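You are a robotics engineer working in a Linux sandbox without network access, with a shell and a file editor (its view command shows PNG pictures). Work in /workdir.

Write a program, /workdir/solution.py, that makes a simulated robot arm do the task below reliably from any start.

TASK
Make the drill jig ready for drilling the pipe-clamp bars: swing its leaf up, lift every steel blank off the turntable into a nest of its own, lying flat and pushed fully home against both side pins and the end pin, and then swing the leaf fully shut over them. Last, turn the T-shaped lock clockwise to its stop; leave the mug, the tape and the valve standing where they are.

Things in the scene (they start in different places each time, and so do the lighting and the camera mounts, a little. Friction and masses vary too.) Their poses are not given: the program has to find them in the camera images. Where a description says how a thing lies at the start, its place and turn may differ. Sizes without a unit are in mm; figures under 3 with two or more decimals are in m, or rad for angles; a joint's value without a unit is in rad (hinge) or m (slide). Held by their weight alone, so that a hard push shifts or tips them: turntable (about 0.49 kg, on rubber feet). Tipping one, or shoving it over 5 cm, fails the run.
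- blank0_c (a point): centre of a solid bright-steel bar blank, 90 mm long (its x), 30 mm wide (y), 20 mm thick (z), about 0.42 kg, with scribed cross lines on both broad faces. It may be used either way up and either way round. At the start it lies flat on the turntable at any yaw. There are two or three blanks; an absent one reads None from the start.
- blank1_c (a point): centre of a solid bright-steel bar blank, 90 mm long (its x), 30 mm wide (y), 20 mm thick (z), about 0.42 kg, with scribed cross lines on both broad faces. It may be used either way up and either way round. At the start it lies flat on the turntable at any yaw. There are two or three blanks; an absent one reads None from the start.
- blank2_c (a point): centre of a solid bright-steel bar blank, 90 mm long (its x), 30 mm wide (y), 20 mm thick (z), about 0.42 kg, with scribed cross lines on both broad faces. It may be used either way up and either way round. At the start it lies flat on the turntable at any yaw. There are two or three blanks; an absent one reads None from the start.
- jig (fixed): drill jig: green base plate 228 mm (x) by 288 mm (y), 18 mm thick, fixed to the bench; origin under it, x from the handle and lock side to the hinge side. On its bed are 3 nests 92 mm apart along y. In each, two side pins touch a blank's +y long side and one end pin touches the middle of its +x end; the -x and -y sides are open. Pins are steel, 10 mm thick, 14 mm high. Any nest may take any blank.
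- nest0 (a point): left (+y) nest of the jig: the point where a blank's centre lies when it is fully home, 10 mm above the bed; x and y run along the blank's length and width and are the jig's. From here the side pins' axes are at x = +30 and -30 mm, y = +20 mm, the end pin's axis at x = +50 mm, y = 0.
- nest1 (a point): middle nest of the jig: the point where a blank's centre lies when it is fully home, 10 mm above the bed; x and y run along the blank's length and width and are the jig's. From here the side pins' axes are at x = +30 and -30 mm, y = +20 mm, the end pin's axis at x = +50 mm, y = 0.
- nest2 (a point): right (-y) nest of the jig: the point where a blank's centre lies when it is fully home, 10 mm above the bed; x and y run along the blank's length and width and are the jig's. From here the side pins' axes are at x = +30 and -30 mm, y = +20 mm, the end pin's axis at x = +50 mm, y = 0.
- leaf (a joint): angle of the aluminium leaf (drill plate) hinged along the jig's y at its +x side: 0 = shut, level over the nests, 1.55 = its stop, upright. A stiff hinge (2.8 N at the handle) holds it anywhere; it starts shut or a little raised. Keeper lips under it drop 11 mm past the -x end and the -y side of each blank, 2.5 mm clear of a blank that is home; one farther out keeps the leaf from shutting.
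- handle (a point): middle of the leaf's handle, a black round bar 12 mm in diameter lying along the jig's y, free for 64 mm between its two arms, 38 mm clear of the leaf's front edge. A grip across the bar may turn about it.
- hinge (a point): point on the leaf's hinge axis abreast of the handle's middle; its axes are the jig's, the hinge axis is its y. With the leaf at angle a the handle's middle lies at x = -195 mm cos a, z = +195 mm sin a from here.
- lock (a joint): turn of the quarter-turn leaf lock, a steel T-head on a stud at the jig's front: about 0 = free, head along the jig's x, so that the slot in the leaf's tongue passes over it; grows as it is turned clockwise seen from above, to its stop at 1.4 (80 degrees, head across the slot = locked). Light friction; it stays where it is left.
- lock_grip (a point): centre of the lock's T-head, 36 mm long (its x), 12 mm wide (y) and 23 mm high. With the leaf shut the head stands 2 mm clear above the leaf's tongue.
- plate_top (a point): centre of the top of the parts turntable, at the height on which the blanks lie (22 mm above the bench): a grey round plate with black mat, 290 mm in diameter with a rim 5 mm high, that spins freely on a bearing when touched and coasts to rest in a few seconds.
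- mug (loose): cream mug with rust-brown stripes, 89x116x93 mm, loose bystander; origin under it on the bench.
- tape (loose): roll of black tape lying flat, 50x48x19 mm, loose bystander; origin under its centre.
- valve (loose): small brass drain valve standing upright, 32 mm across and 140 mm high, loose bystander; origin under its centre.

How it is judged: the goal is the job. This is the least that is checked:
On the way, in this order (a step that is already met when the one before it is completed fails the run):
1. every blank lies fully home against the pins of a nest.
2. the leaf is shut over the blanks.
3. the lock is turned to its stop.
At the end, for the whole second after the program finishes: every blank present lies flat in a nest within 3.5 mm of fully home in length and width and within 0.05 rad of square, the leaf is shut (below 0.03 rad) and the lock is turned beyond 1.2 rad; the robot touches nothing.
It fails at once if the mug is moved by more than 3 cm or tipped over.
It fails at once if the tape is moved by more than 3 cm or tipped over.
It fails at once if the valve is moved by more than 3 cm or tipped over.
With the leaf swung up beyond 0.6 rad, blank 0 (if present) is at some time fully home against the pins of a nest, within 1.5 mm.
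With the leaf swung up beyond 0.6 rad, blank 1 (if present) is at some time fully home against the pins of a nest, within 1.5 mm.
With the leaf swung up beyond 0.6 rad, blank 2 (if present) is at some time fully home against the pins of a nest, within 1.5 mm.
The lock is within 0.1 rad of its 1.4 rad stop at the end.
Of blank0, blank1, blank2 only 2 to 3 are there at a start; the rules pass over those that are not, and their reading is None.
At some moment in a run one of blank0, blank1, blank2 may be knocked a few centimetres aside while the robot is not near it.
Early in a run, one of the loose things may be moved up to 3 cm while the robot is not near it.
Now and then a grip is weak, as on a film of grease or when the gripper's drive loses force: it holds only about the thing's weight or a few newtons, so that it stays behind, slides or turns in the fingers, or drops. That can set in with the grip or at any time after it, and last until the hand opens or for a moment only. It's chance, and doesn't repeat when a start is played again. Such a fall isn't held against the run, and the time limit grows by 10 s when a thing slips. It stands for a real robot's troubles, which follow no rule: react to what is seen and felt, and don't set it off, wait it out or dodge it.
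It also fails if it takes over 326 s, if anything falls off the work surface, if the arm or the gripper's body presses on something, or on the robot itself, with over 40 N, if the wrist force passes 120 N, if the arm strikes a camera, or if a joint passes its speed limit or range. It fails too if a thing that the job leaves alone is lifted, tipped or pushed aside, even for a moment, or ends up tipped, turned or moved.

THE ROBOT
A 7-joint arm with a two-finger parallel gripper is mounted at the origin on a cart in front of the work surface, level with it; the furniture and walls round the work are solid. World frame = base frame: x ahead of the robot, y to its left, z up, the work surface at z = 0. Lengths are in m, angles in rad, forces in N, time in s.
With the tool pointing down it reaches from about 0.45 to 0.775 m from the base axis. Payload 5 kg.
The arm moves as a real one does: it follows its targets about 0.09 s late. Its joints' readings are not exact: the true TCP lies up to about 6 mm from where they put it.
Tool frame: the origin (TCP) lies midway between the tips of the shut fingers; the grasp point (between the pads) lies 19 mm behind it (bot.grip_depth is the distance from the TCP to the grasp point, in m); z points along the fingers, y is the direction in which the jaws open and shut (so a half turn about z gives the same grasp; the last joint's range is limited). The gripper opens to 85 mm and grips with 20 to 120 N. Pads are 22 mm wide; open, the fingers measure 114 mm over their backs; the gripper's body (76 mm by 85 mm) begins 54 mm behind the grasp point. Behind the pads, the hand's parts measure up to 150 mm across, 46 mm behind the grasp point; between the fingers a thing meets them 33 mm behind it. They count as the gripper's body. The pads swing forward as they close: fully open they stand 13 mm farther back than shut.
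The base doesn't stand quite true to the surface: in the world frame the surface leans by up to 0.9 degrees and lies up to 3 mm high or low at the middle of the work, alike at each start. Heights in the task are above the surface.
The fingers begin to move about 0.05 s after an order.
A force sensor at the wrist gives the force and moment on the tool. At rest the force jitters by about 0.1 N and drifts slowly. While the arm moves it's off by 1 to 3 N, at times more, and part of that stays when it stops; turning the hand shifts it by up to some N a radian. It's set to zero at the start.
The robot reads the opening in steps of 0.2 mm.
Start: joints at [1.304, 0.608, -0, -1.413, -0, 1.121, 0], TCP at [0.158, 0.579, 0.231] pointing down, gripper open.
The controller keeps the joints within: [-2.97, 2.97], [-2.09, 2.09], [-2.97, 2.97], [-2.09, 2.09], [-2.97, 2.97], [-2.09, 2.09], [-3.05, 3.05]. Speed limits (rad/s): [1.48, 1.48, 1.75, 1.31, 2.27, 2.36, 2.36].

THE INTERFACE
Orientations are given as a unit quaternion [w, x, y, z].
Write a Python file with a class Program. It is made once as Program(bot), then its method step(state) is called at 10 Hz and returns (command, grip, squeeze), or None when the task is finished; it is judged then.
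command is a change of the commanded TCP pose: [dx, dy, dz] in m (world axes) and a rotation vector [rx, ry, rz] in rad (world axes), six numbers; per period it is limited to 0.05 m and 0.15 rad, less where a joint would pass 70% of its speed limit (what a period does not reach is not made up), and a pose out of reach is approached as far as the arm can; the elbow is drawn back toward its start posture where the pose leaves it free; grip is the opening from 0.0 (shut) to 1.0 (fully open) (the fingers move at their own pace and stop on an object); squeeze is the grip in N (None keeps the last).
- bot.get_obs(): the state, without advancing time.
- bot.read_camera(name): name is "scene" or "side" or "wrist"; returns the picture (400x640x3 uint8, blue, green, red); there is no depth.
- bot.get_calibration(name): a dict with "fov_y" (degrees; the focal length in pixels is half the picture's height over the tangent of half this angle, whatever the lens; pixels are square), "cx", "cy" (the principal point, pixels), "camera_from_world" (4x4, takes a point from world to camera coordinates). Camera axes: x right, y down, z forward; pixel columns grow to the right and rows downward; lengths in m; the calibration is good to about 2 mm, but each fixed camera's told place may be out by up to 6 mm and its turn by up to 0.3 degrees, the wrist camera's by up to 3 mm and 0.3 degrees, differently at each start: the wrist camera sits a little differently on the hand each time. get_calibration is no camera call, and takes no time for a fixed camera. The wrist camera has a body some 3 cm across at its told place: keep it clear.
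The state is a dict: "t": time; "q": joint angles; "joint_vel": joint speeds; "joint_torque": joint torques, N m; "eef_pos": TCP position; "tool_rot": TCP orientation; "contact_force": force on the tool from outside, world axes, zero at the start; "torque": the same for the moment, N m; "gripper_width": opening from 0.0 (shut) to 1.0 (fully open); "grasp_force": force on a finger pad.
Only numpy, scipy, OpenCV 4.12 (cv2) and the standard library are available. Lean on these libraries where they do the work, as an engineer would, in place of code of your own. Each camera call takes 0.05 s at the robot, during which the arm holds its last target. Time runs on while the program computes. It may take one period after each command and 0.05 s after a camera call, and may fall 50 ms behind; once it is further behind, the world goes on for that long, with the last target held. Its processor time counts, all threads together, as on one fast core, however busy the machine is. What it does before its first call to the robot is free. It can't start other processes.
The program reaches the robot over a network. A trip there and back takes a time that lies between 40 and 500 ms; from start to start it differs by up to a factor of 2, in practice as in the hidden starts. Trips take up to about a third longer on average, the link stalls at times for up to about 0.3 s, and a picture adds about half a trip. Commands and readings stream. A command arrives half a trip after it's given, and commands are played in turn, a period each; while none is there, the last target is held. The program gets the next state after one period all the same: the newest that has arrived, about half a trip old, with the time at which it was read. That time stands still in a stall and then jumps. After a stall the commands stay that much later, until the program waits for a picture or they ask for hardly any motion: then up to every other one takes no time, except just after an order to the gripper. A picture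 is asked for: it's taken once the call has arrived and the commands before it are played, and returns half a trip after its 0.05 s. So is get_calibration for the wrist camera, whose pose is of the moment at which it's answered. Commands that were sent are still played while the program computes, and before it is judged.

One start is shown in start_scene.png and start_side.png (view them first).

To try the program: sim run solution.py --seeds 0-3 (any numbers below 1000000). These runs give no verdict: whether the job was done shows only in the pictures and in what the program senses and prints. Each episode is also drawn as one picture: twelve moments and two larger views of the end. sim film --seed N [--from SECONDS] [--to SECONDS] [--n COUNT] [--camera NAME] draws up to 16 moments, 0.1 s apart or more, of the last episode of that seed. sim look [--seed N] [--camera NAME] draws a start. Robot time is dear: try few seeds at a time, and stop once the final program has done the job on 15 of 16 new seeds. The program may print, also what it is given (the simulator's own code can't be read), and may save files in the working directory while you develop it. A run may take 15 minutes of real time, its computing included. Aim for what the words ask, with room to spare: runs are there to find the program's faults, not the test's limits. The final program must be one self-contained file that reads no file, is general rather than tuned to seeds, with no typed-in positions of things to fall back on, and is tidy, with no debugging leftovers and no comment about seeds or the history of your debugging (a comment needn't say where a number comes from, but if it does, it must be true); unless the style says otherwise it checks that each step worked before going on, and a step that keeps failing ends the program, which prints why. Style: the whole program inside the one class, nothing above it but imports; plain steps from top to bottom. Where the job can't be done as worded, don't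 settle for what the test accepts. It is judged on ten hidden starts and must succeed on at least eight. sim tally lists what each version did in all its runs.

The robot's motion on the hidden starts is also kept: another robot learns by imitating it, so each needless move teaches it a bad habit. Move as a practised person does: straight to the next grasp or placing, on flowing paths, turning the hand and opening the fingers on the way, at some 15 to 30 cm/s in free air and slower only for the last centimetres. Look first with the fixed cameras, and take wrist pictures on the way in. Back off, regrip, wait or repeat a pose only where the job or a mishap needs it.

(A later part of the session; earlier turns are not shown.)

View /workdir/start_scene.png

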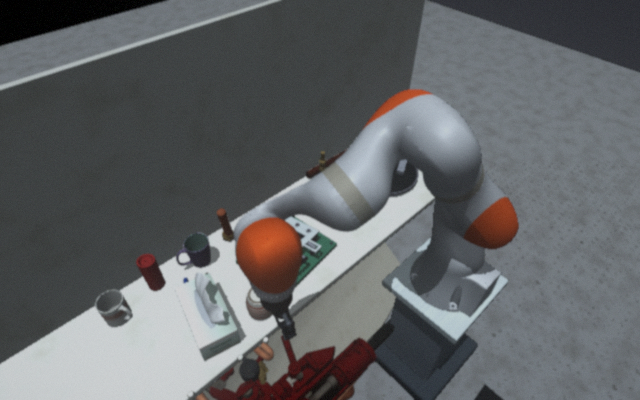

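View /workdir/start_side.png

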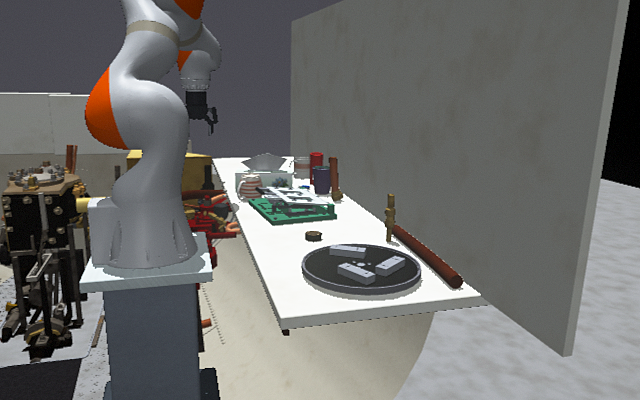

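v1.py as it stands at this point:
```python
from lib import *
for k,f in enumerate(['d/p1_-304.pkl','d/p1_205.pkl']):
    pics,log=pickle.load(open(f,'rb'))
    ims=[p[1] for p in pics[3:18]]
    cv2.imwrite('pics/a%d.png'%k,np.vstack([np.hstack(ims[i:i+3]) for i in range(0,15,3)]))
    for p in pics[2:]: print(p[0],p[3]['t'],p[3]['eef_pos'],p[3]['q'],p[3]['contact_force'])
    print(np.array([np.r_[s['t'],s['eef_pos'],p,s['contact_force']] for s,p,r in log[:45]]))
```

```bash
cd /workdir; cat > probe2.py <<'E'
import numpy as np, cv2, pickle, time, os
from scipy.spatial.transform import Rotation as R
class Program:
    def __init__(s, bot):
        s.bot=bot; s.st=bot.get_obs(); s.p=np.array(s.st['eef_pos']); s.r=R.from_quat(s.st['tool_rot'],scalar_first=True)
        s.g=1.0; s.sq=30; s.log=[]; s.pics=[]; s.gen=s.run(); s.tag=''
    def step(s,st):
        s.st=st; s.log.append((st,s.p.copy(),s.r.as_quat(),s.tag))
        return next(s.gen,None)
    def down(s,yaw,tilt=0): return R.from_euler('z',yaw)*R.from_euler('y',tilt)*R.from_euler('x',np.pi)
    def to(s,pp,rr):
        c=np.r_[pp-s.p,(rr*s.r.inv()).as_rotvec()]; s.p,s.r=pp,rr
        return c,s.g,s.sq
    def wait(s,n):
        for i in range(n): yield np.zeros(6),s.g,s.sq
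    def move(s,p,r,v=0.25):
        p=np.array(p);p0,r0=s.p,s.r; w=(r*r0.inv()).as_rotvec()
        n=int(max(np.linalg.norm(p-p0)/v,np.linalg.norm(w)/1.2)*15)+3
        for i in range(1,n+1):
            u=i/n;u=u*u*(3-2*u); yield s.to(p0+u*(p-p0),R.from_rotvec(w*u)*r0)
        yield from s.wait(3)
    def pic(s,n='wrist'):
        im=s.bot.read_camera(n); c=s.bot.get_calibration(n); s.pics.append((n,im,c,s.st))
    def run(s):
        psi=-.191;Rj=R.from_euler('z',psi);J=lambda *p:np.array([.4788,-.2435,.001])+Rj.apply(p)
        H=lambda a:J(.096-.195*np.cos(a),.043,.047+.195*np.sin(a)-.016)
        yield from s.move([0.42,0.35,0.3],s.down(1.3))
        rh=s.down(psi+np.pi/2)
        yield from s.move(J(-.05,.0,.3),rh); s.pic()
        s.g=.42; s.tag='handle'
        yield from s.move(H(.245)+[0,0,.05],rh); s.pic()
        yield from s.move(H(.245),rh,.08); s.pic()
        s.g=0; yield from s.wait(8); s.pic(); s.tag='swing'
        for i in range(1,31):
            u=i/30;u=u*u*(3-2*u); yield s.to(H(.245+u*(1.52-.245)),rh)
        yield from s.wait(3); s.pic(); s.pic('side')
        s.g=.42; yield from s.wait(5); s.tag='look'
        yield from s.move(s.p+[0,0,.05],rh); s.pic(); s.g=1
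        yield from s.move(J(-.03,0,.29),rh); s.pic()
        rp=s.down(psi+np.pi)
        yield from s.move(J(-.0,0,.22),s.down(psi+2.6)); s.pic()
        s.tag='limit'
        yield from s.move(J(0,-.09,.12),rp); s.pic()
        yield from s.move(J(0,0,.12),rp); s.pic()
        yield from s.move(J(0,.09,.12),rp); s.pic()
        yield from s.move(J(0,.09,.06),rp); s.pic()
        s.tag='pick'
        yield from s.move(J(-.03,.09,.2),s.down(psi+2.6))
        s.g=.6
        yield from s.move([.55,.18,.2],s.down(1.3));s.pic()
        yield from s.move([.55,.18,.09],s.down(.217));s.pic()
        yield from s.move([.55,.18,.027],s.r,.1);s.pic()
        s.g=0;s.sq=50;yield from s.wait(8); s.pic(); s.tag='lift'
        yield from s.move([.55,.18,.1],s.r);s.pic()
        yield from s.move([.47,.0,.12],s.down(1.6))
        yield from s.move(J(-.005,-.008,.10),rp); s.pic()
        yield from s.move(J(-.005,-.008,.055),rp); s.pic()
        s.tag='down'; f0=np.array(s.st['contact_force'])
        while s.st['contact_force'][2]-f0[2]<4 and s.p[2]>.015: yield s.to(s.p+[0,0,-.001],rp)
        yield from s.wait(6); s.tag='up'
        while s.st['contact_force'][2]-f0[2]>4:
            yield s.to(s.p+[0,0,.0005],rp); yield from s.wait(3)
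        s.pic()
        for tag,d in (('y',(0,1,0)),('x',(1,0,0))):
            s.tag=tag; d=Rj.apply(d)
            for i in range(30):
                if -(s.st['contact_force']-f0)@d>10: break
                yield s.to(s.p+d*.0007,rp)
            yield from s.wait(6); s.pic()
        s.tag='open'; s.g=.55; yield from s.wait(8); s.pic()
        yield from s.move(s.p+[0,0,.05],rp); s.pic()
        yield from s.move(s.p+[0,0,.06],rp); s.pic()
        pickle.dump((s.pics,s.log),open('/workdir/d/p2.pkl','wb'))
E
sim run probe2.py --seeds 0
cat > v1.py <<'E'
from lib import *
pics,log=pickle.load(open('d/p2.pkl','rb'))
ims=[p[1] for p in pics]+[pics[0][1]*0]*10
print(len(pics))
cv2.imwrite('pics/a0.png',np.vstack([np.hstack(ims[i:i+3]) for i in range(0,15,3)]))
cv2.imwrite('pics/a1.png',np.vstack([np.hstack(ims[i:i+3]) for i in range(15,27,3)]))
for p in pics: print(p[0],p[3]['t'],p[3]['eef_pos'],p[3]['q'],p[3]['contact_force'])
from scipy.spatial.transform import Rotation as R
Rj=R.from_euler('z',.191)
for s,p,r,tag in log:
    if tag in('swing','down','up','x','y','open'): print(tag,'%.2f'%s['t'],np.round(Rj.apply(p-[.4788,-.2435,0])*1000,1),np.round(Rj.apply(s['eef_pos']-p)*1000,1),np.round(Rj.apply(s['contact_force']),1),np.round(Rj.apply(s['torque']),2),round(s['gripper_width']*85,1),round(s['grasp_force']))
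E
python3 v1.py
```

View /workdir/pics/a0.png

View /workdir/pics/a1.png

```text
seed 0: ran (56.33 s)
  peaks (forces smoothed over 0.04 s; joint_speed as a share of its limit): {'wrist_N': 86.34, 'joint_speed': 0.7}
seed 0 drawn, picture: /workdir/pics/film_11_0.png
1 run
26
wrist 6.775 [ 0.4297 -0.234   0.301 ] [-0.3038  0.3047 -0.2408 -1.6877  0.0782  1.1585 -1.9451] [-0.2329  0.2561 -0.0813]
wrist 8.5667 [ 0.3955 -0.1836  0.1293] [-0.3378  0.4523 -0.1165 -2.0057  0.08    0.6878 -1.8843] [-0.0927  0.2644  0.0699]
wrist 10.2583 [ 0.3955 -0.1836  0.0793] [-0.3661  0.5582 -0.0829 -2.0201  0.0818  0.5664 -1.8854] [-0.2535  0.399   0.1136]
wrist 11.2583 [ 0.3965 -0.1839  0.0795] [-0.3662  0.5582 -0.0824 -2.0193  0.0818  0.5645 -1.8852] [12.3185 -0.5932 -6.4991]
wrist 14.75 [ 0.5709 -0.2189  0.227 ] [-0.3409  0.6377 -0.0382 -1.3755  0.0234  1.1292 -1.76  ] [ -9.5007 -14.3377   8.7116]
side 14.75 [ 0.5709 -0.2189  0.227 ] [-0.3409  0.6377 -0.0382 -1.3755  0.0234  1.1292 -1.76  ] [ -9.5007 -14.3377   8.7116]
wrist 16.4 [ 0.5715 -0.2176  0.2768] [-0.3496  0.5914 -0.0225 -1.3172  0.0133  1.233  -1.7525] [-0.6888 -0.     -0.0881]
wrist 17.925 [ 0.4494 -0.2378  0.291 ] [-0.4602  0.3493 -0.0338 -1.6448  0.0127  1.1477 -1.8769] [-0.2653  0.5935 -0.1164]
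wrist 19.9083 [ 0.4788 -0.2435  0.221 ] [-0.5688  0.4914  0.1326 -1.6367 -0.0733  1.0184 -2.8221] [-1.0511 -0.2713 -0.1213]
wrist 21.5167 [ 0.4619 -0.3271  0.125 ] [-1.1458  0.8399  0.8006 -1.6034 -0.6889  1.0041 -3.0489] [-1.1013 -0.4687  0.3346]
wrist 22.7917 [ 0.479 -0.239  0.125] [-1.0237  0.7866  0.8049 -1.7043 -0.6776  0.9552 -2.8779] [-0.9399 -0.0974 -0.2371]
wrist 24.0583 [ 0.496 -0.151  0.125] [-0.805   0.7146  0.7017 -1.7576 -0.5772  0.8903 -2.7708] [-0.9631  0.0996 -0.7588]
wrist 25.5083 [ 0.4961 -0.1504  0.065 ] [-0.6564  0.7686  0.4896 -1.7704 -0.5111  0.7358 -2.8195] [-0.8867 -0.6933  0.2439]
wrist 29.6583 [0.55   0.1843 0.204 ] [ 0.3001  0.5963  0.031  -1.5103 -0.0161  1.0343 -0.9419] [ 0.3238  0.3831 -0.5224]
wrist 31.8167 [0.5501 0.1847 0.0944] [ 0.4391  0.7587 -0.1678 -1.5698  0.1584  0.823   0.0144] [ 0.9189 -0.4222  0.015 ]
wrist 33.7417 [0.5502 0.1847 0.031 ] [ 0.38    0.8626 -0.0818 -1.5706  0.0967  0.7088  0.0629] [ 0.3126 -0.6042 -0.5513]
wrist 34.725 [0.5503 0.1847 0.0312] [ 0.3673  0.8617 -0.0636 -1.5705  0.0753  0.7082  0.0784] [-0.7679 -1.6032  6.6992]
wrist 36.0 [0.5501 0.1847 0.1039] [ 0.357   0.7372 -0.0485 -1.5677  0.045   0.8345  0.1004] [ 0.1764 -0.5941 -3.4535]
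wrist 40.675 [ 0.4724 -0.2457  0.1049] [-0.8657  0.7249  0.5345 -1.7196 -0.4766  0.8333 -3.037 ] [-1.1684 -0.1163 -3.9661]
wrist 41.6667 [ 0.4725 -0.2456  0.0599] [-0.8354  0.8007  0.4914 -1.7256 -0.5218  0.7524 -3.0042] [-1.0924 -0.2196 -4.0388]
wrist 48.35 [ 0.4725 -0.2456  0.0234] [-0.8101  0.8656  0.4549 -1.7214 -0.557   0.6902 -2.9783] [-1.7094 -0.7279 -3.7584]
wrist 49.5167 [ 0.4727 -0.2445  0.0236] [-0.8059  0.8641  0.4531 -1.7231 -0.558   0.6889 -2.973 ] [ -3.3653 -22.2038  -5.8373]
wrist 51.6917 [ 0.4804 -0.246   0.0234] [-0.7988  0.8778  0.4562 -1.694  -0.5562  0.7104 -2.9752] [-26.8822 -14.9718  13.9573]
wrist 52.7167 [ 0.4827 -0.2448  0.0235] [-0.7979  0.8781  0.458  -1.6934 -0.5555  0.7062 -2.9748] [-1.3835 -0.7191 -0.6556]
wrist 53.7833 [ 0.4827 -0.2448  0.0735] [-0.843   0.7962  0.5239 -1.697  -0.527   0.7961 -2.9955] [-1.1976 -0.8595 -0.6512]
wrist 54.85 [ 0.4827 -0.2448  0.1335] [-0.906   0.7112  0.6164 -1.6816 -0.4991  0.9144 -3.015 ] [-1.2436 -0.7639 -0.1316]
swing 11.55 [-93.   43.   80.1] [ 0.9 -0.  -0.6] [12.7  2.2 -9.2] [ 0.34 -2.52 -0.11] 10.6 35
swing 11.64 [-92.4  43.   82.4] [ 0.4 -0.  -2.3] [12.6  2.1 -9.1] [ 0.44 -2.58 -0.12] 10.6 35
swing 11.75 [-91.4  43.   86. ] [-0.1 -0.  -3.8] [ 13.3   1.4 -10.2] [ 0.37 -2.53 -0.1 ] 10.6 35
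swing 11.84 [-89.9  43.   90.9] [-0.7 -0.  -5.7] [ 12.8   0.6 -11.1] [ 0.2  -2.4  -0.11] 10.6 35
swing 11.95 [-87.9  43.   96.9] [-1.4 -0.  -6.9] [ 13.8   1.2 -13.4] [ 0.22 -2.32 -0.11] 10.6 35
swing 12.05 [-85.3  43.  103.9] [-2.2 -0.1 -8.4] [ 15.    0.2 -13.6] [ 0.01 -2.98 -0.11] 10.6 35
swing 12.14 [-82.   43.  111.7] [ -3.1  -0.1 -10.1] [ 14.6  -0.7 -13.5] [-0.2  -2.55 -0.14] 10.6 35
swing 12.24 [-78.   43.  120.1] [ -4.   -0.2 -11.1] [ 16.1  -1.1 -14.3] [-0.37 -2.85 -0.15] 10.6 36
swing 12.35 [-73.2  43.  129. ] [ -4.6  -0.2 -11. ] [ 16.5  -2.5 -17.7] [-0.64 -2.98 -0.15] 10.6 35
swing 12.44 [-67.6  43.  138.1] [ -5.9  -0.3 -12.2] [ 19.6  -2.5 -18.7] [-0.69 -3.68 -0.16] 10.6 36
swing 12.55 [-61.2  43.  147.4] [ -6.3  -0.3 -11.7] [ 24.3  -3.9 -24.5] [-0.94 -4.86 -0.16] 10.6 36
swing 12.64 [-53.9  43.  156.7] [ -7.7  -0.5 -12.5] [ 27.4  -6.6 -27.4] [-1.42 -5.01 -0.18] 10.6 35
swing 12.75 [-45.9  43.  165.7] [ -7.8  -0.6 -11.6] [ 32.1  -8.9 -35.3] [-1.74 -6.11 -0.17] 10.6 35
swing 12.84 [-37.2  43.  174.4] [ -9.2  -0.6 -12. ] [ 38.4  -9.5 -45.9] [-1.95 -7.49 -0.18] 10.6 35
swing 12.95 [-27.9  43.  182.6] [ -9.6  -0.7 -10.9] [ 36.1 -11.4 -44.6] [-2.17 -6.65 -0.13] 10.6 34
swing 13.04 [-18.   43.  190.2] [-11.4  -0.7 -10.9] [ 28.9 -11.9 -45.6] [-2.49 -5.83 -0.09] 10.6 34
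swing 13.13 [ -7.8  43.  197.1] [-13.2  -0.8 -10.8] [ 25.5 -13.5 -45.4] [-2.77 -5.03 -0.07] 10.6 33
swing 13.24 [  2.6  43.  203.2] [-13.2  -0.8  -9.3] [ 18.8 -14.7 -39. ] [-3.03 -3.4  -0.05] 10.6 33
swing 13.34 [ 13.1  43.  208.5] [-13.9  -0.9  -8.2] [ 11.8 -15.2 -30.8] [-3.16 -1.9  -0.02] 10.6 34
swing 13.44 [ 23.4  43.  213. ] [-14.2  -1.   -7.1] [  2.2 -15.  -21.4] [-3.27 -0.44 -0.01] 10.6 34
swing 13.54 [ 33.5  43.  216.7] [-14.1  -1.1  -5.8] [ -1.2 -15.4 -10.9] [-3.32  0.67 -0.03] 10.6 35
swing 13.64 [ 43.2  43.  219.7] [-13.8  -1.2  -4.6] [ -6.9 -16.3  -0.5] [-3.35  1.77 -0.01] 10.6 36
swing 13.74 [ 52.2  43.  222. ] [-13.   -1.3  -3.4] [ -9.9 -15.8  10. ] [-3.37  2.47 -0.03] 10.6 37
swing 13.84 [ 60.4  43.  223.7] [-12.   -1.3  -2.5] [ -8.9 -15.5   7.4] [-3.22  2.19 -0.11] 10.6 37
swing 13.94 [ 67.8  43.  224.9] [-10.8  -1.3  -1.7] [ -8.1 -15.4   5.5] [-3.19  1.91 -0.12] 10.6 37
swing 14.05 [ 74.1  43.  225.8] [-8.8 -1.3 -1. ] [ -8.8 -14.3  10.9] [-3.11  2.1  -0.12] 10.6 37
swing 14.15 [ 79.2  43.  226.3] [-7.3 -1.3 -0.6] [ -6.7 -14.3   6.6] [-3.14  1.77 -0.14] 10.6 37
swing 14.24 [ 82.9  43.  226.6] [-6.1 -1.4 -0.4] [ -6.1 -15.7   5. ] [-3.27  1.7  -0.16] 10.6 37
swing 14.35 [ 85.3  43.  226.7] [-3.9 -1.4 -0.1] [ -5.7 -15.9   6.3] [-3.36  1.72 -0.15] 10.6 37
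swing 14.45 [ 86.1  43.  226.7] [-1.9 -1.4  0.1] [ -5.9 -15.9   8.3] [-3.32  1.69 -0.14] 10.6 37
swing 14.55 [ 86.1  43.  226.7] [-0.7 -1.4  0.2] [ -6.4 -15.7   9.2] [-3.3   1.79 -0.12] 10.6 37
swing 14.65 [ 86.1  43.  226.7] [-0.4 -1.4  0.3] [ -6.5 -15.8   8.8] [-3.28  1.79 -0.11] 10.6 37
swing 14.75 [ 86.1  43.  226.7] [-0.4 -1.4  0.3] [ -6.6 -15.9   8.7] [-3.27  1.78 -0.13] 10.6 37
swing 15.13 [ 86.1  43.  226.7] [-0.4 -1.4  0.3] [ -6.4 -16.4   8.6] [-3.45  1.78 -0.12] 10.6 37
swing 15.22 [ 86.1  43.  226.7] [-0.  -0.2  0. ] [-0.2  0.4  0.4] [0.02 0.01 0.01] 22.6 0
swing 15.32 [ 86.1  43.  226.7] [ 0. -0.  0.] [-0.  -0.2  0.2] [-0.    0.01 -0.  ] 35.1 0
swing 15.43 [ 86.1  43.  226.7] [ 0. -0.  0.] [-0.3 -0.  -0. ] [-0.01  0.01  0.02] 35.7 0
swing 15.53 [ 86.1  43.  226.7] [ 0. -0. -0.] [-0.2 -0.1 -0.1] [-0.01  0.01 -0.01] 35.7 0
down 41.95 [-5. -8. 55.] [-0.8  4.7  4.9] [-1.2 -0.7 -3.7] [-0.01  0.04 -0.02] 28.6 51
down 42.05 [-5. -8. 54.] [-0.8  4.7  5.2] [-1.1 -0.6 -4.1] [-0.03  0.02 -0.02] 28.6 51
down 42.16 [-5. -8. 53.] [-0.8  4.7  5.1] [-0.8 -0.8 -4.2] [-0.02  0.04 -0.01] 28.6 51
down 42.25 [-5. -8. 52.] [-0.8  4.7  5.2] [-0.6 -0.9 -3.9] [-0.03  0.03  0.01] 28.6 51
down 42.35 [-5. -8. 51.] [-0.8  4.7  5.2] [-0.9 -1.1 -3.9] [-0.03  0.03 -0.01] 28.6 51
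down 42.46 [-5. -8. 50.] [-0.8  4.7  5.1] [-0.9 -1.  -4.1] [-0.03  0.03 -0.02] 28.6 51
down 42.55 [-5. -8. 49.] [-0.8  4.7  5.3] [-1.2 -0.9 -3.4] [-0.02  0.04 -0.  ] 28.6 51
down 42.66 [-5. -8. 48.] [-0.8  4.7  5.2] [-0.6 -0.6 -3.9] [-0.03  0.01  0.02] 28.6 51
down 42.76 [-5. -8. 47.] [-0.8  4.7  5.2] [-0.9 -0.8 -4. ] [-0.02  0.04 -0.02] 28.6 51
down 42.85 [-5. -8. 46.] [-0.8  4.7  5.3] [-0.8 -0.6 -3.6] [-0.03  0.03 -0.01] 28.6 51
down 42.95 [-5. -8. 45.] [-0.8  4.7  5.3] [-0.9 -0.6 -3.5] [-0.03  0.02  0.  ] 28.6 51
down 43.05 [-5. -8. 44.] [-0.8  4.7  5.3] [-0.9 -0.6 -3.8] [-0.03  0.03  0.01] 28.6 51
down 43.14 [-5. -8. 43.] [-0.8  4.7  5.4] [-1.  -0.4 -3.7] [-0.03  0.03 -0.  ] 28.6 51
down 43.26 [-5. -8. 42.] [-0.8  4.7  5.2] [-1.  -0.6 -3.5] [-0.01  0.02 -0.01] 28.6 51
down 43.35 [-5. -8. 41.] [-0.8  4.7  5.3] [-1.1 -0.3 -3.8] [ 0.    0.04 -0.01] 28.6 51
down 43.46 [-5. -8. 40.] [-0.8  4.7  5.2] [-1.3 -0.6 -3.8] [-0.03  0.04 -0.02] 28.6 51
down 43.56 [-5. -8. 39.] [-0.8  4.7  5.2] [-1.  -0.4 -3.8] [-0.04  0.02 -0.01] 28.6 51
down 43.65 [-5. -8. 38.] [-0.8  4.7  5.3] [-1.3 -0.6 -3.8] [-0.01  0.03 -0.02] 28.6 51
down 43.74 [-5. -8. 37.] [-0.8  4.7  5.4] [-1.5 -0.7 -3.6] [-0.03  0.05 -0.02] 28.6 51
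down 43.86 [-5. -8. 36.] [-0.8  4.7  5.2] [-1.3 -0.6 -3.9] [-0.02  0.04 -0.02] 28.6 51
down 43.88 [-5. -8. 35.] [-0.8  4.7  6. ] [-0.8 -1.  -3.9] [-0.03  0.03 -0.02] 28.6 51
down 44.06 [-5. -8. 34.] [-0.8  4.7  5.2] [-0.8 -1.2 -3.9] [-0.02  0.03  0.01] 28.6 51
down 44.16 [-5. -8. 33.] [-0.8  4.7  5.4] [-1.1 -0.9 -3.9] [-0.04  0.04  0.  ] 28.6 51
down 44.26 [-5. -8. 32.] [-0.8  4.7  5.4] [-0.8 -0.8 -4.1] [-0.03  0.04  0.  ] 28.6 51
down 44.35 [-5. -8. 31.] [-0.8  4.7  5.5] [-1.6 -0.9 -4.3] [-0.03  0.05 -0.01] 28.6 51
down 44.45 [-5. -8. 30.] [-0.8  4.7  5.5] [-1.5 -0.5 -4.3] [-0.02  0.05 -0.01] 28.6 51
down 44.55 [-5. -8. 29.] [-0.8  4.7  5.5] [-1.  -0.8 -4. ] [-0.02  0.03 -0.01] 28.6 51
down 44.66 [-5. -8. 28.] [-0.8  4.7  5.4] [-0.6 -0.7 -3.9] [-0.01  0.02 -0.  ] 28.6 51
down 44.76 [-5. -8. 27.] [-0.8  4.7  5.4] [-1.3 -0.9 -4.1] [-0.04  0.03  0.01] 28.6 51
down 44.85 [-5. -8. 26.] [-0.8  4.7  5.5] [-1.1 -0.4 -3.7] [-0.03  0.04  0.01] 28.6 51
down 44.95 [-5. -8. 25.] [-0.8  4.7  5.5] [-0.7 -0.6 -4.2] [-0.01  0.03 -0.01] 28.6 51
down 45.06 [-5. -8. 24.] [-0.8  4.7  5.4] [-1.2 -1.2 -3.6] [-0.04  0.04 -0.01] 28.6 51
down 45.15 [-5. -8. 23.] [-0.8  4.7  5.5] [-1.2 -1.2 -4.2] [-0.04  0.02  0.01] 28.6 51
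down 45.26 [-5. -8. 22.] [-0.8  4.7  5.4] [-0.9 -0.9 -3.9] [-0.04  0.04  0.02] 28.6 51
down 45.35 [-5. -8. 21.] [-0.8  4.7  5.5] [-1.1 -1.  -3.8] [-0.02  0.05 -0.  ] 28.6 51
down 45.45 [-5. -8. 20.] [-0.8  4.7  5.5] [-1.  -1.1 -4.3] [-0.02  0.06 -0.  ] 28.6 51
down 45.56 [-5. -8. 19.] [-0.8  4.7  5.4] [-1.2 -1.2 -3.8] [-0.02  0.03 -0.01] 28.6 51
down 45.56 [-5. -8. 18.] [-0.8  4.7  6.4] [-1.2 -1.2 -3.8] [-0.02  0.03 -0.01] 28.6 51
down 45.76 [-5. -8. 17.] [-0.7  4.7  6.2] [-5.9 -0.1 17.6] [0.41 1.05 0.03] 28.6 54
down 45.85 [-5. -8. 17.] [-0.6  4.6  5.9] [-12.4   1.   50.6] [1.05 2.54 0.06] 28.6 58
down 45.95 [-5. -8. 17.] [-0.3  4.5  5.7] [-19.5   2.2  83.4] [1.6  4.02 0.07] 28.6 62
down 46.06 [-5. -8. 17.] [-0.2  4.5  5.7] [-19.8   2.4  84.5] [1.65 4.07 0.05] 28.6 62
down 46.15 [-5. -8. 17.] [-0.1  4.5  5.7] [-19.9   2.6  84.3] [1.64 4.07 0.06] 28.6 62
down 46.26 [-5. -8. 17.] [-0.1  4.5  5.7] [-19.7   2.4  84.3] [1.65 4.07 0.06] 28.6 62
down 46.34 [-5. -8. 17.] [-0.1  4.5  5.7] [-20.1   2.5  84.1] [1.65 4.07 0.06] 28.6 62
up 46.46 [-5.  -8.  17.5] [-0.2  4.5  5.2] [-19.2   2.4  81.6] [1.57 3.94 0.05] 28.6 62
up 46.56 [-5.  -8.  17.5] [-0.2  4.4  5.3] [-15.    0.6  65.2] [1.1  3.13 0.07] 28.6 59
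up 46.66 [-5.  -8.  17.5] [-0.2  4.4  5.3] [-14.5   0.4  64.1] [1.01 2.98 0.09] 28.6 59
up 46.76 [-5.  -8.  17.5] [-0.2  4.4  5.3] [-14.7   0.3  64.1] [1.01 2.96 0.08] 28.6 59
up 46.85 [-5. -8. 18.] [-0.2  4.4  4.8] [-14.3   0.2  62.7] [0.98 2.89 0.07] 28.6 59
up 46.95 [-5. -8. 18.] [-0.2  4.5  4.9] [-10.   -0.5  45.5] [0.64 2.   0.08] 28.6 57
up 47.05 [-5. -8. 18.] [-0.2  4.5  5. ] [-9.1 -0.8 43.7] [0.56 1.81 0.07] 28.6 57
up 47.10 [-5. -8. 18.] [-0.2  4.5  5. ] [-9.  -0.8 43.9] [0.53 1.79 0.07] 28.6 57
up 47.26 [-5.  -8.  18.5] [-0.2  4.5  4.5] [-8.6 -1.  41.7] [0.49 1.68 0.08] 28.6 56
up 47.35 [-5.  -8.  18.5] [-0.3  4.5  4.6] [-4.5 -1.9 26. ] [0.16 0.85 0.07] 28.6 55
up 47.46 [-5.  -8.  18.5] [-0.3  4.5  4.6] [-3.7 -1.9 24.3] [0.05 0.67 0.1 ] 28.6 54
up 47.54 [-5.  -8.  18.5] [-0.3  4.5  4.6] [-3.8 -2.1 24.2] [0.04 0.66 0.08] 28.6 54
up 47.64 [-5. -8. 19.] [-0.3  4.5  4.1] [-3.2 -2.  23.6] [0.02 0.63 0.07] 28.6 54
up 47.76 [-5. -8. 19.] [-0.3  4.5  4.2] [ 0.5 -2.4  6.9] [-0.25 -0.2   0.  ] 28.6 52
up 47.85 [-5. -8. 19.] [-0.3  4.5  4.3] [ 0.6 -2.4  6.1] [-0.23 -0.26 -0.02] 28.6 52
up 47.95 [-5. -8. 19.] [-0.4  4.5  4.3] [ 0.6 -2.3  6. ] [-0.24 -0.25 -0.01] 28.6 52
up 48.06 [-5.  -8.  19.5] [-0.4  4.5  3.8] [ 0.8 -2.1  4.6] [-0.16 -0.24 -0.01] 28.6 52
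up 48.15 [-5.  -8.  19.5] [-0.7  4.7  3.9] [-1.4 -1.1 -3.1] [-0.03  0.07  0.  ] 28.6 51
up 48.26 [-5.  -8.  19.5] [-0.8  4.7  3.9] [-1.2 -1.  -3.6] [-0.04  0.05  0.01] 28.6 51
up 48.35 [-5.  -8.  19.5] [-0.8  4.7  3.9] [-1.5 -1.  -3.8] [-0.04  0.03 -0.01] 28.6 51
y 48.62 [-5.  -7.3 19.5] [-0.8  4.1  3.9] [-1.2 -1.2 -3.8] [-0.04  0.05 -0.01] 28.6 51
y 48.71 [-5.  -6.6 19.5] [-0.8  3.8  3.9] [-1.  -2.  -3.6] [-0.27  0.01  0.03] 28.6 51
y 48.81 [-5.  -5.9 19.5] [-0.8  3.3  4. ] [-0.5 -8.9 -4.3] [-1.78 -0.16  0.18] 28.6 51
y 48.92 [-5.  -5.2 19.5] [-0.8  2.9  4. ] [  0.4 -16.   -5.3] [-3.34 -0.33  0.33] 28.6 51
y 49.02 [-5.  -5.2 19.5] [-0.8  3.1  4. ] [  1.1 -21.8  -5.7] [-4.66 -0.44  0.47] 28.6 51
y 49.12 [-5.  -5.2 19.5] [-0.8  3.1  4. ] [  1.2 -22.3  -5.7] [-4.73 -0.44  0.48] 28.6 51
y 49.21 [-5.  -5.2 19.5] [-0.8  3.1  4.1] [  1.1 -22.5  -5.7] [-4.7  -0.46  0.44] 28.6 51
y 49.32 [-5.  -5.2 19.5] [-0.8  3.1  4.1] [  0.7 -22.4  -5.8] [-4.71 -0.45  0.44] 28.6 51
y 49.42 [-5.  -5.2 19.5] [-0.8  3.1  4.1] [  0.8 -22.3  -5.7] [-4.71 -0.46  0.46] 28.6 51
y 49.52 [-5.  -5.2 19.5] [-0.8  3.1  4.1] [  0.9 -22.4  -5.8] [-4.72 -0.46  0.46] 28.6 51
x 49.79 [-4.3 -5.2 19.5] [-1.5  3.1  4. ] [ -0.4 -21.8  -5.7] [-4.65 -0.2   0.47] 28.6 51
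x 49.89 [-3.6 -5.2 19.5] [-2.   3.1  4. ] [ -4.9 -21.7  -3.8] [-4.56  0.89  0.54] 28.6 51
x 49.98 [-2.9 -5.2 19.5] [-2.3  3.1  3.9] [ -6.3 -21.6  -2.5] [-4.49  1.11  0.57] 28.6 52
x 50.09 [-2.2 -5.2 19.5] [-2.3  3.1  3.9] [ -5.7 -21.4  -2.9] [-4.52  1.08  0.57] 28.6 52
x 50.19 [-1.5 -5.2 19.5] [-2.3  3.1  3.9] [ -6.2 -21.8  -2.6] [-4.52  1.1   0.58] 28.6 52
x 50.29 [-0.8 -5.2 19.5] [-2.3  3.1  3.9] [ -5.9 -21.9  -2.5] [-4.51  1.1   0.61] 28.6 52
x 50.38 [-0.1 -5.2 19.5] [-2.4  3.1  3.9] [ -5.9 -21.7  -2.6] [-4.5   1.11  0.63] 28.6 52
x 50.48 [ 0.6 -5.2 19.5] [-2.4  3.1  3.9] [ -6.3 -21.7  -2.6] [-4.51  1.11  0.64] 28.6 52
x 50.59 [ 1.3 -5.2 19.5] [-2.3  3.   3.9] [ -6.4 -21.8  -2.5] [-4.51  1.1   0.65] 28.6 52
x 50.68 [ 2.  -5.2 19.5] [-2.4  3.   3.9] [ -6.2 -21.4  -2. ] [-4.52  1.1   0.68] 28.6 52
x 50.73 [ 2.7 -5.2 19.5] [-2.7  3.   3.9] [ -6.4 -21.9  -2.1] [-4.54  1.11  0.67] 28.6 52
x 50.89 [ 3.4 -5.2 19.5] [-2.4  3.   3.9] [ -6.3 -21.9  -2.5] [-4.53  1.08  0.68] 28.6 52
x 50.99 [ 4.1 -5.2 19.5] [-2.7  3.   3.9] [ -6.2 -21.5  -2. ] [-4.52  1.1   0.71] 28.6 52
x 51.09 [ 4.8 -5.2 19.5] [-3.   3.   3.9] [-11.5 -21.4   2.1] [-4.34  2.22  0.67] 28.6 52
x 51.19 [ 4.8 -5.2 19.5] [-2.8  3.   3.9] [-19.1 -20.5   9.5] [-4.09  3.71  0.69] 28.6 53
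x 51.28 [ 4.8 -5.2 19.5] [-2.7  3.   3.9] [-23.1 -20.   13.6] [-3.96  4.54  0.72] 28.6 54
x 51.38 [ 4.8 -5.2 19.5] [-2.7  3.   3.9] [-23.7 -19.9  13.8] [-3.92  4.59  0.72] 28.6 54
x 51.48 [ 4.8 -5.2 19.5] [-2.7  3.   3.9] [-23.6 -19.7  13.6] [-3.93  4.6   0.71] 28.6 54
x 51.59 [ 4.8 -5.2 19.5] [-2.7  3.   3.9] [-23.1 -19.7  13.8] [-3.93  4.6   0.73] 28.6 54
x 51.69 [ 4.8 -5.2 19.5] [-2.7  3.   3.9] [-23.6 -19.8  14. ] [-3.91  4.6   0.71] 28.6 54
open 52.02 [ 4.8 -5.2 19.5] [-2.7  3.   3.9] [-20.4 -20.2   1.2] [-4.01  3.9   0.61] 29.2 32
open 52.12 [ 4.8 -5.2 19.5] [-0.8  4.5  4. ] [-1.2 -0.7 -0.3] [-0.02  0.02 -0.  ] 43.1 0
open 52.21 [ 4.8 -5.2 19.5] [-0.7  4.7  4. ] [-1.4 -1.  -0.5] [-0.05  0.04 -0.02] 46.7 0
open 52.32 [ 4.8 -5.2 19.5] [-0.7  4.7  4. ] [-1.3 -1.1 -0.7] [-0.04  0.05 -0.02] 46.7 0
open 52.41 [ 4.8 -5.2 19.5] [-0.7  4.7  4. ] [-1.2 -0.9 -0.2] [-0.04  0.02 -0.01] 46.7 0
open 52.52 [ 4.8 -5.2 19.5] [-0.7  4.7  4. ] [-1.  -0.8 -0.5] [-0.05  0.04 -0.  ] 46.7 0
open 52.62 [ 4.8 -5.2 19.5] [-0.7  4.7  4. ] [-1.2 -1.  -0.5] [-0.02  0.02 -0.03] 46.7 0
open 52.72 [ 4.8 -5.2 19.5] [-0.7  4.7  4. ] [-1.2 -1.  -0.7] [-0.04  0.04 -0.  ] 46.7 0
open 52.98 [ 4.8 -5.2 23.2] [-0.7  4.6  0.5] [-1.4 -1.3 -1.2] [-0.03  0.03  0.01] 46.7 0
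open 53.08 [ 4.8 -5.2 32.5] [-0.8  4.7 -5.5] [-1.2 -0.7 -1.3] [-0.03  0.04 -0.01] 46.7 0
open 53.17 [ 4.8 -5.2 44.5] [ -0.8   4.7 -10.3] [-0.5 -1.  -0.3] [-0.04  0.03 -0.01] 46.7 0
open 53.28 [ 4.8 -5.2 56.5] [ -0.7   4.7 -10.2] [-1.  -1.8 -0.1] [-0.    0.03 -0.02] 46.7 0
open 53.38 [ 4.8 -5.2 65.8] [-0.6  4.7 -7.6] [-1.7 -0.4  0.3] [-0.03  0.04 -0.01] 46.7 0
open 53.48 [ 4.8 -5.2 69.5] [-0.6  4.6 -2.4] [-1.8 -1.   2.1] [-0.03  0.03 -0.04] 46.7 0
open 53.58 [ 4.8 -5.2 69.5] [-0.6  4.6  3. ] [-1.3 -0.8  0.2] [-0.01  0.03 -0.  ] 46.7 0
open 53.68 [ 4.8 -5.2 69.5] [-0.6  4.6  4. ] [-1.  -1.1 -0.3] [-0.04  0.03 -0.01] 46.7 0
open 53.78 [ 4.8 -5.2 69.5] [-0.7  4.7  4. ] [-1.  -1.1 -0.7] [-0.03  0.04 -0.  ] 46.7 0
open 54.04 [ 4.8 -5.2 73.9] [-0.7  4.7 -0.2] [-1.3 -1.1 -1.2] [-0.03  0.05 -0.01] 46.7 0
open 54.14 [ 4.8 -5.2 85.1] [-0.8  4.7 -7.9] [-0.8 -1.4 -1.9] [-0.02  0.04  0.01] 46.7 0
open 54.24 [ 4.8 -5.2 99.5] [ -0.8   4.7 -13.2] [-1.3 -0.6 -0.5] [-0.03  0.04 -0.01] 46.7 0
open 54.35 [  4.8  -5.2 113.9] [ -0.7   4.7 -13. ] [-1.  -0.5 -0.3] [-0.01  0.06 -0.01] 46.7 0
open 54.45 [  4.8  -5.2 125.1] [ -0.6   4.7 -10. ] [-0.9 -0.4  0. ] [-0.01  0.03 -0.02] 46.7 0
open 54.54 [  4.8  -5.2 129.5] [-0.6  4.6 -3.7] [-0.7 -0.8  1.8] [-0.02  0.03 -0.02] 46.7 0
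open 54.65 [  4.8  -5.2 129.5] [-0.6  4.6  2.8] [-1.2 -1.2  1.1] [-0.04  0.03 -0.01] 46.7 0
open 54.75 [  4.8  -5.2 129.5] [-0.6  4.6  4. ] [-1.2 -0.7  0. ] [-0.03  0.04 -0.01] 46.7 0
open 54.85 [  4.8  -5.2 129.5] [-0.7  4.7  4. ] [-1.1 -1.  -0.1] [-0.03  0.03 -0.01] 46.7 0
```

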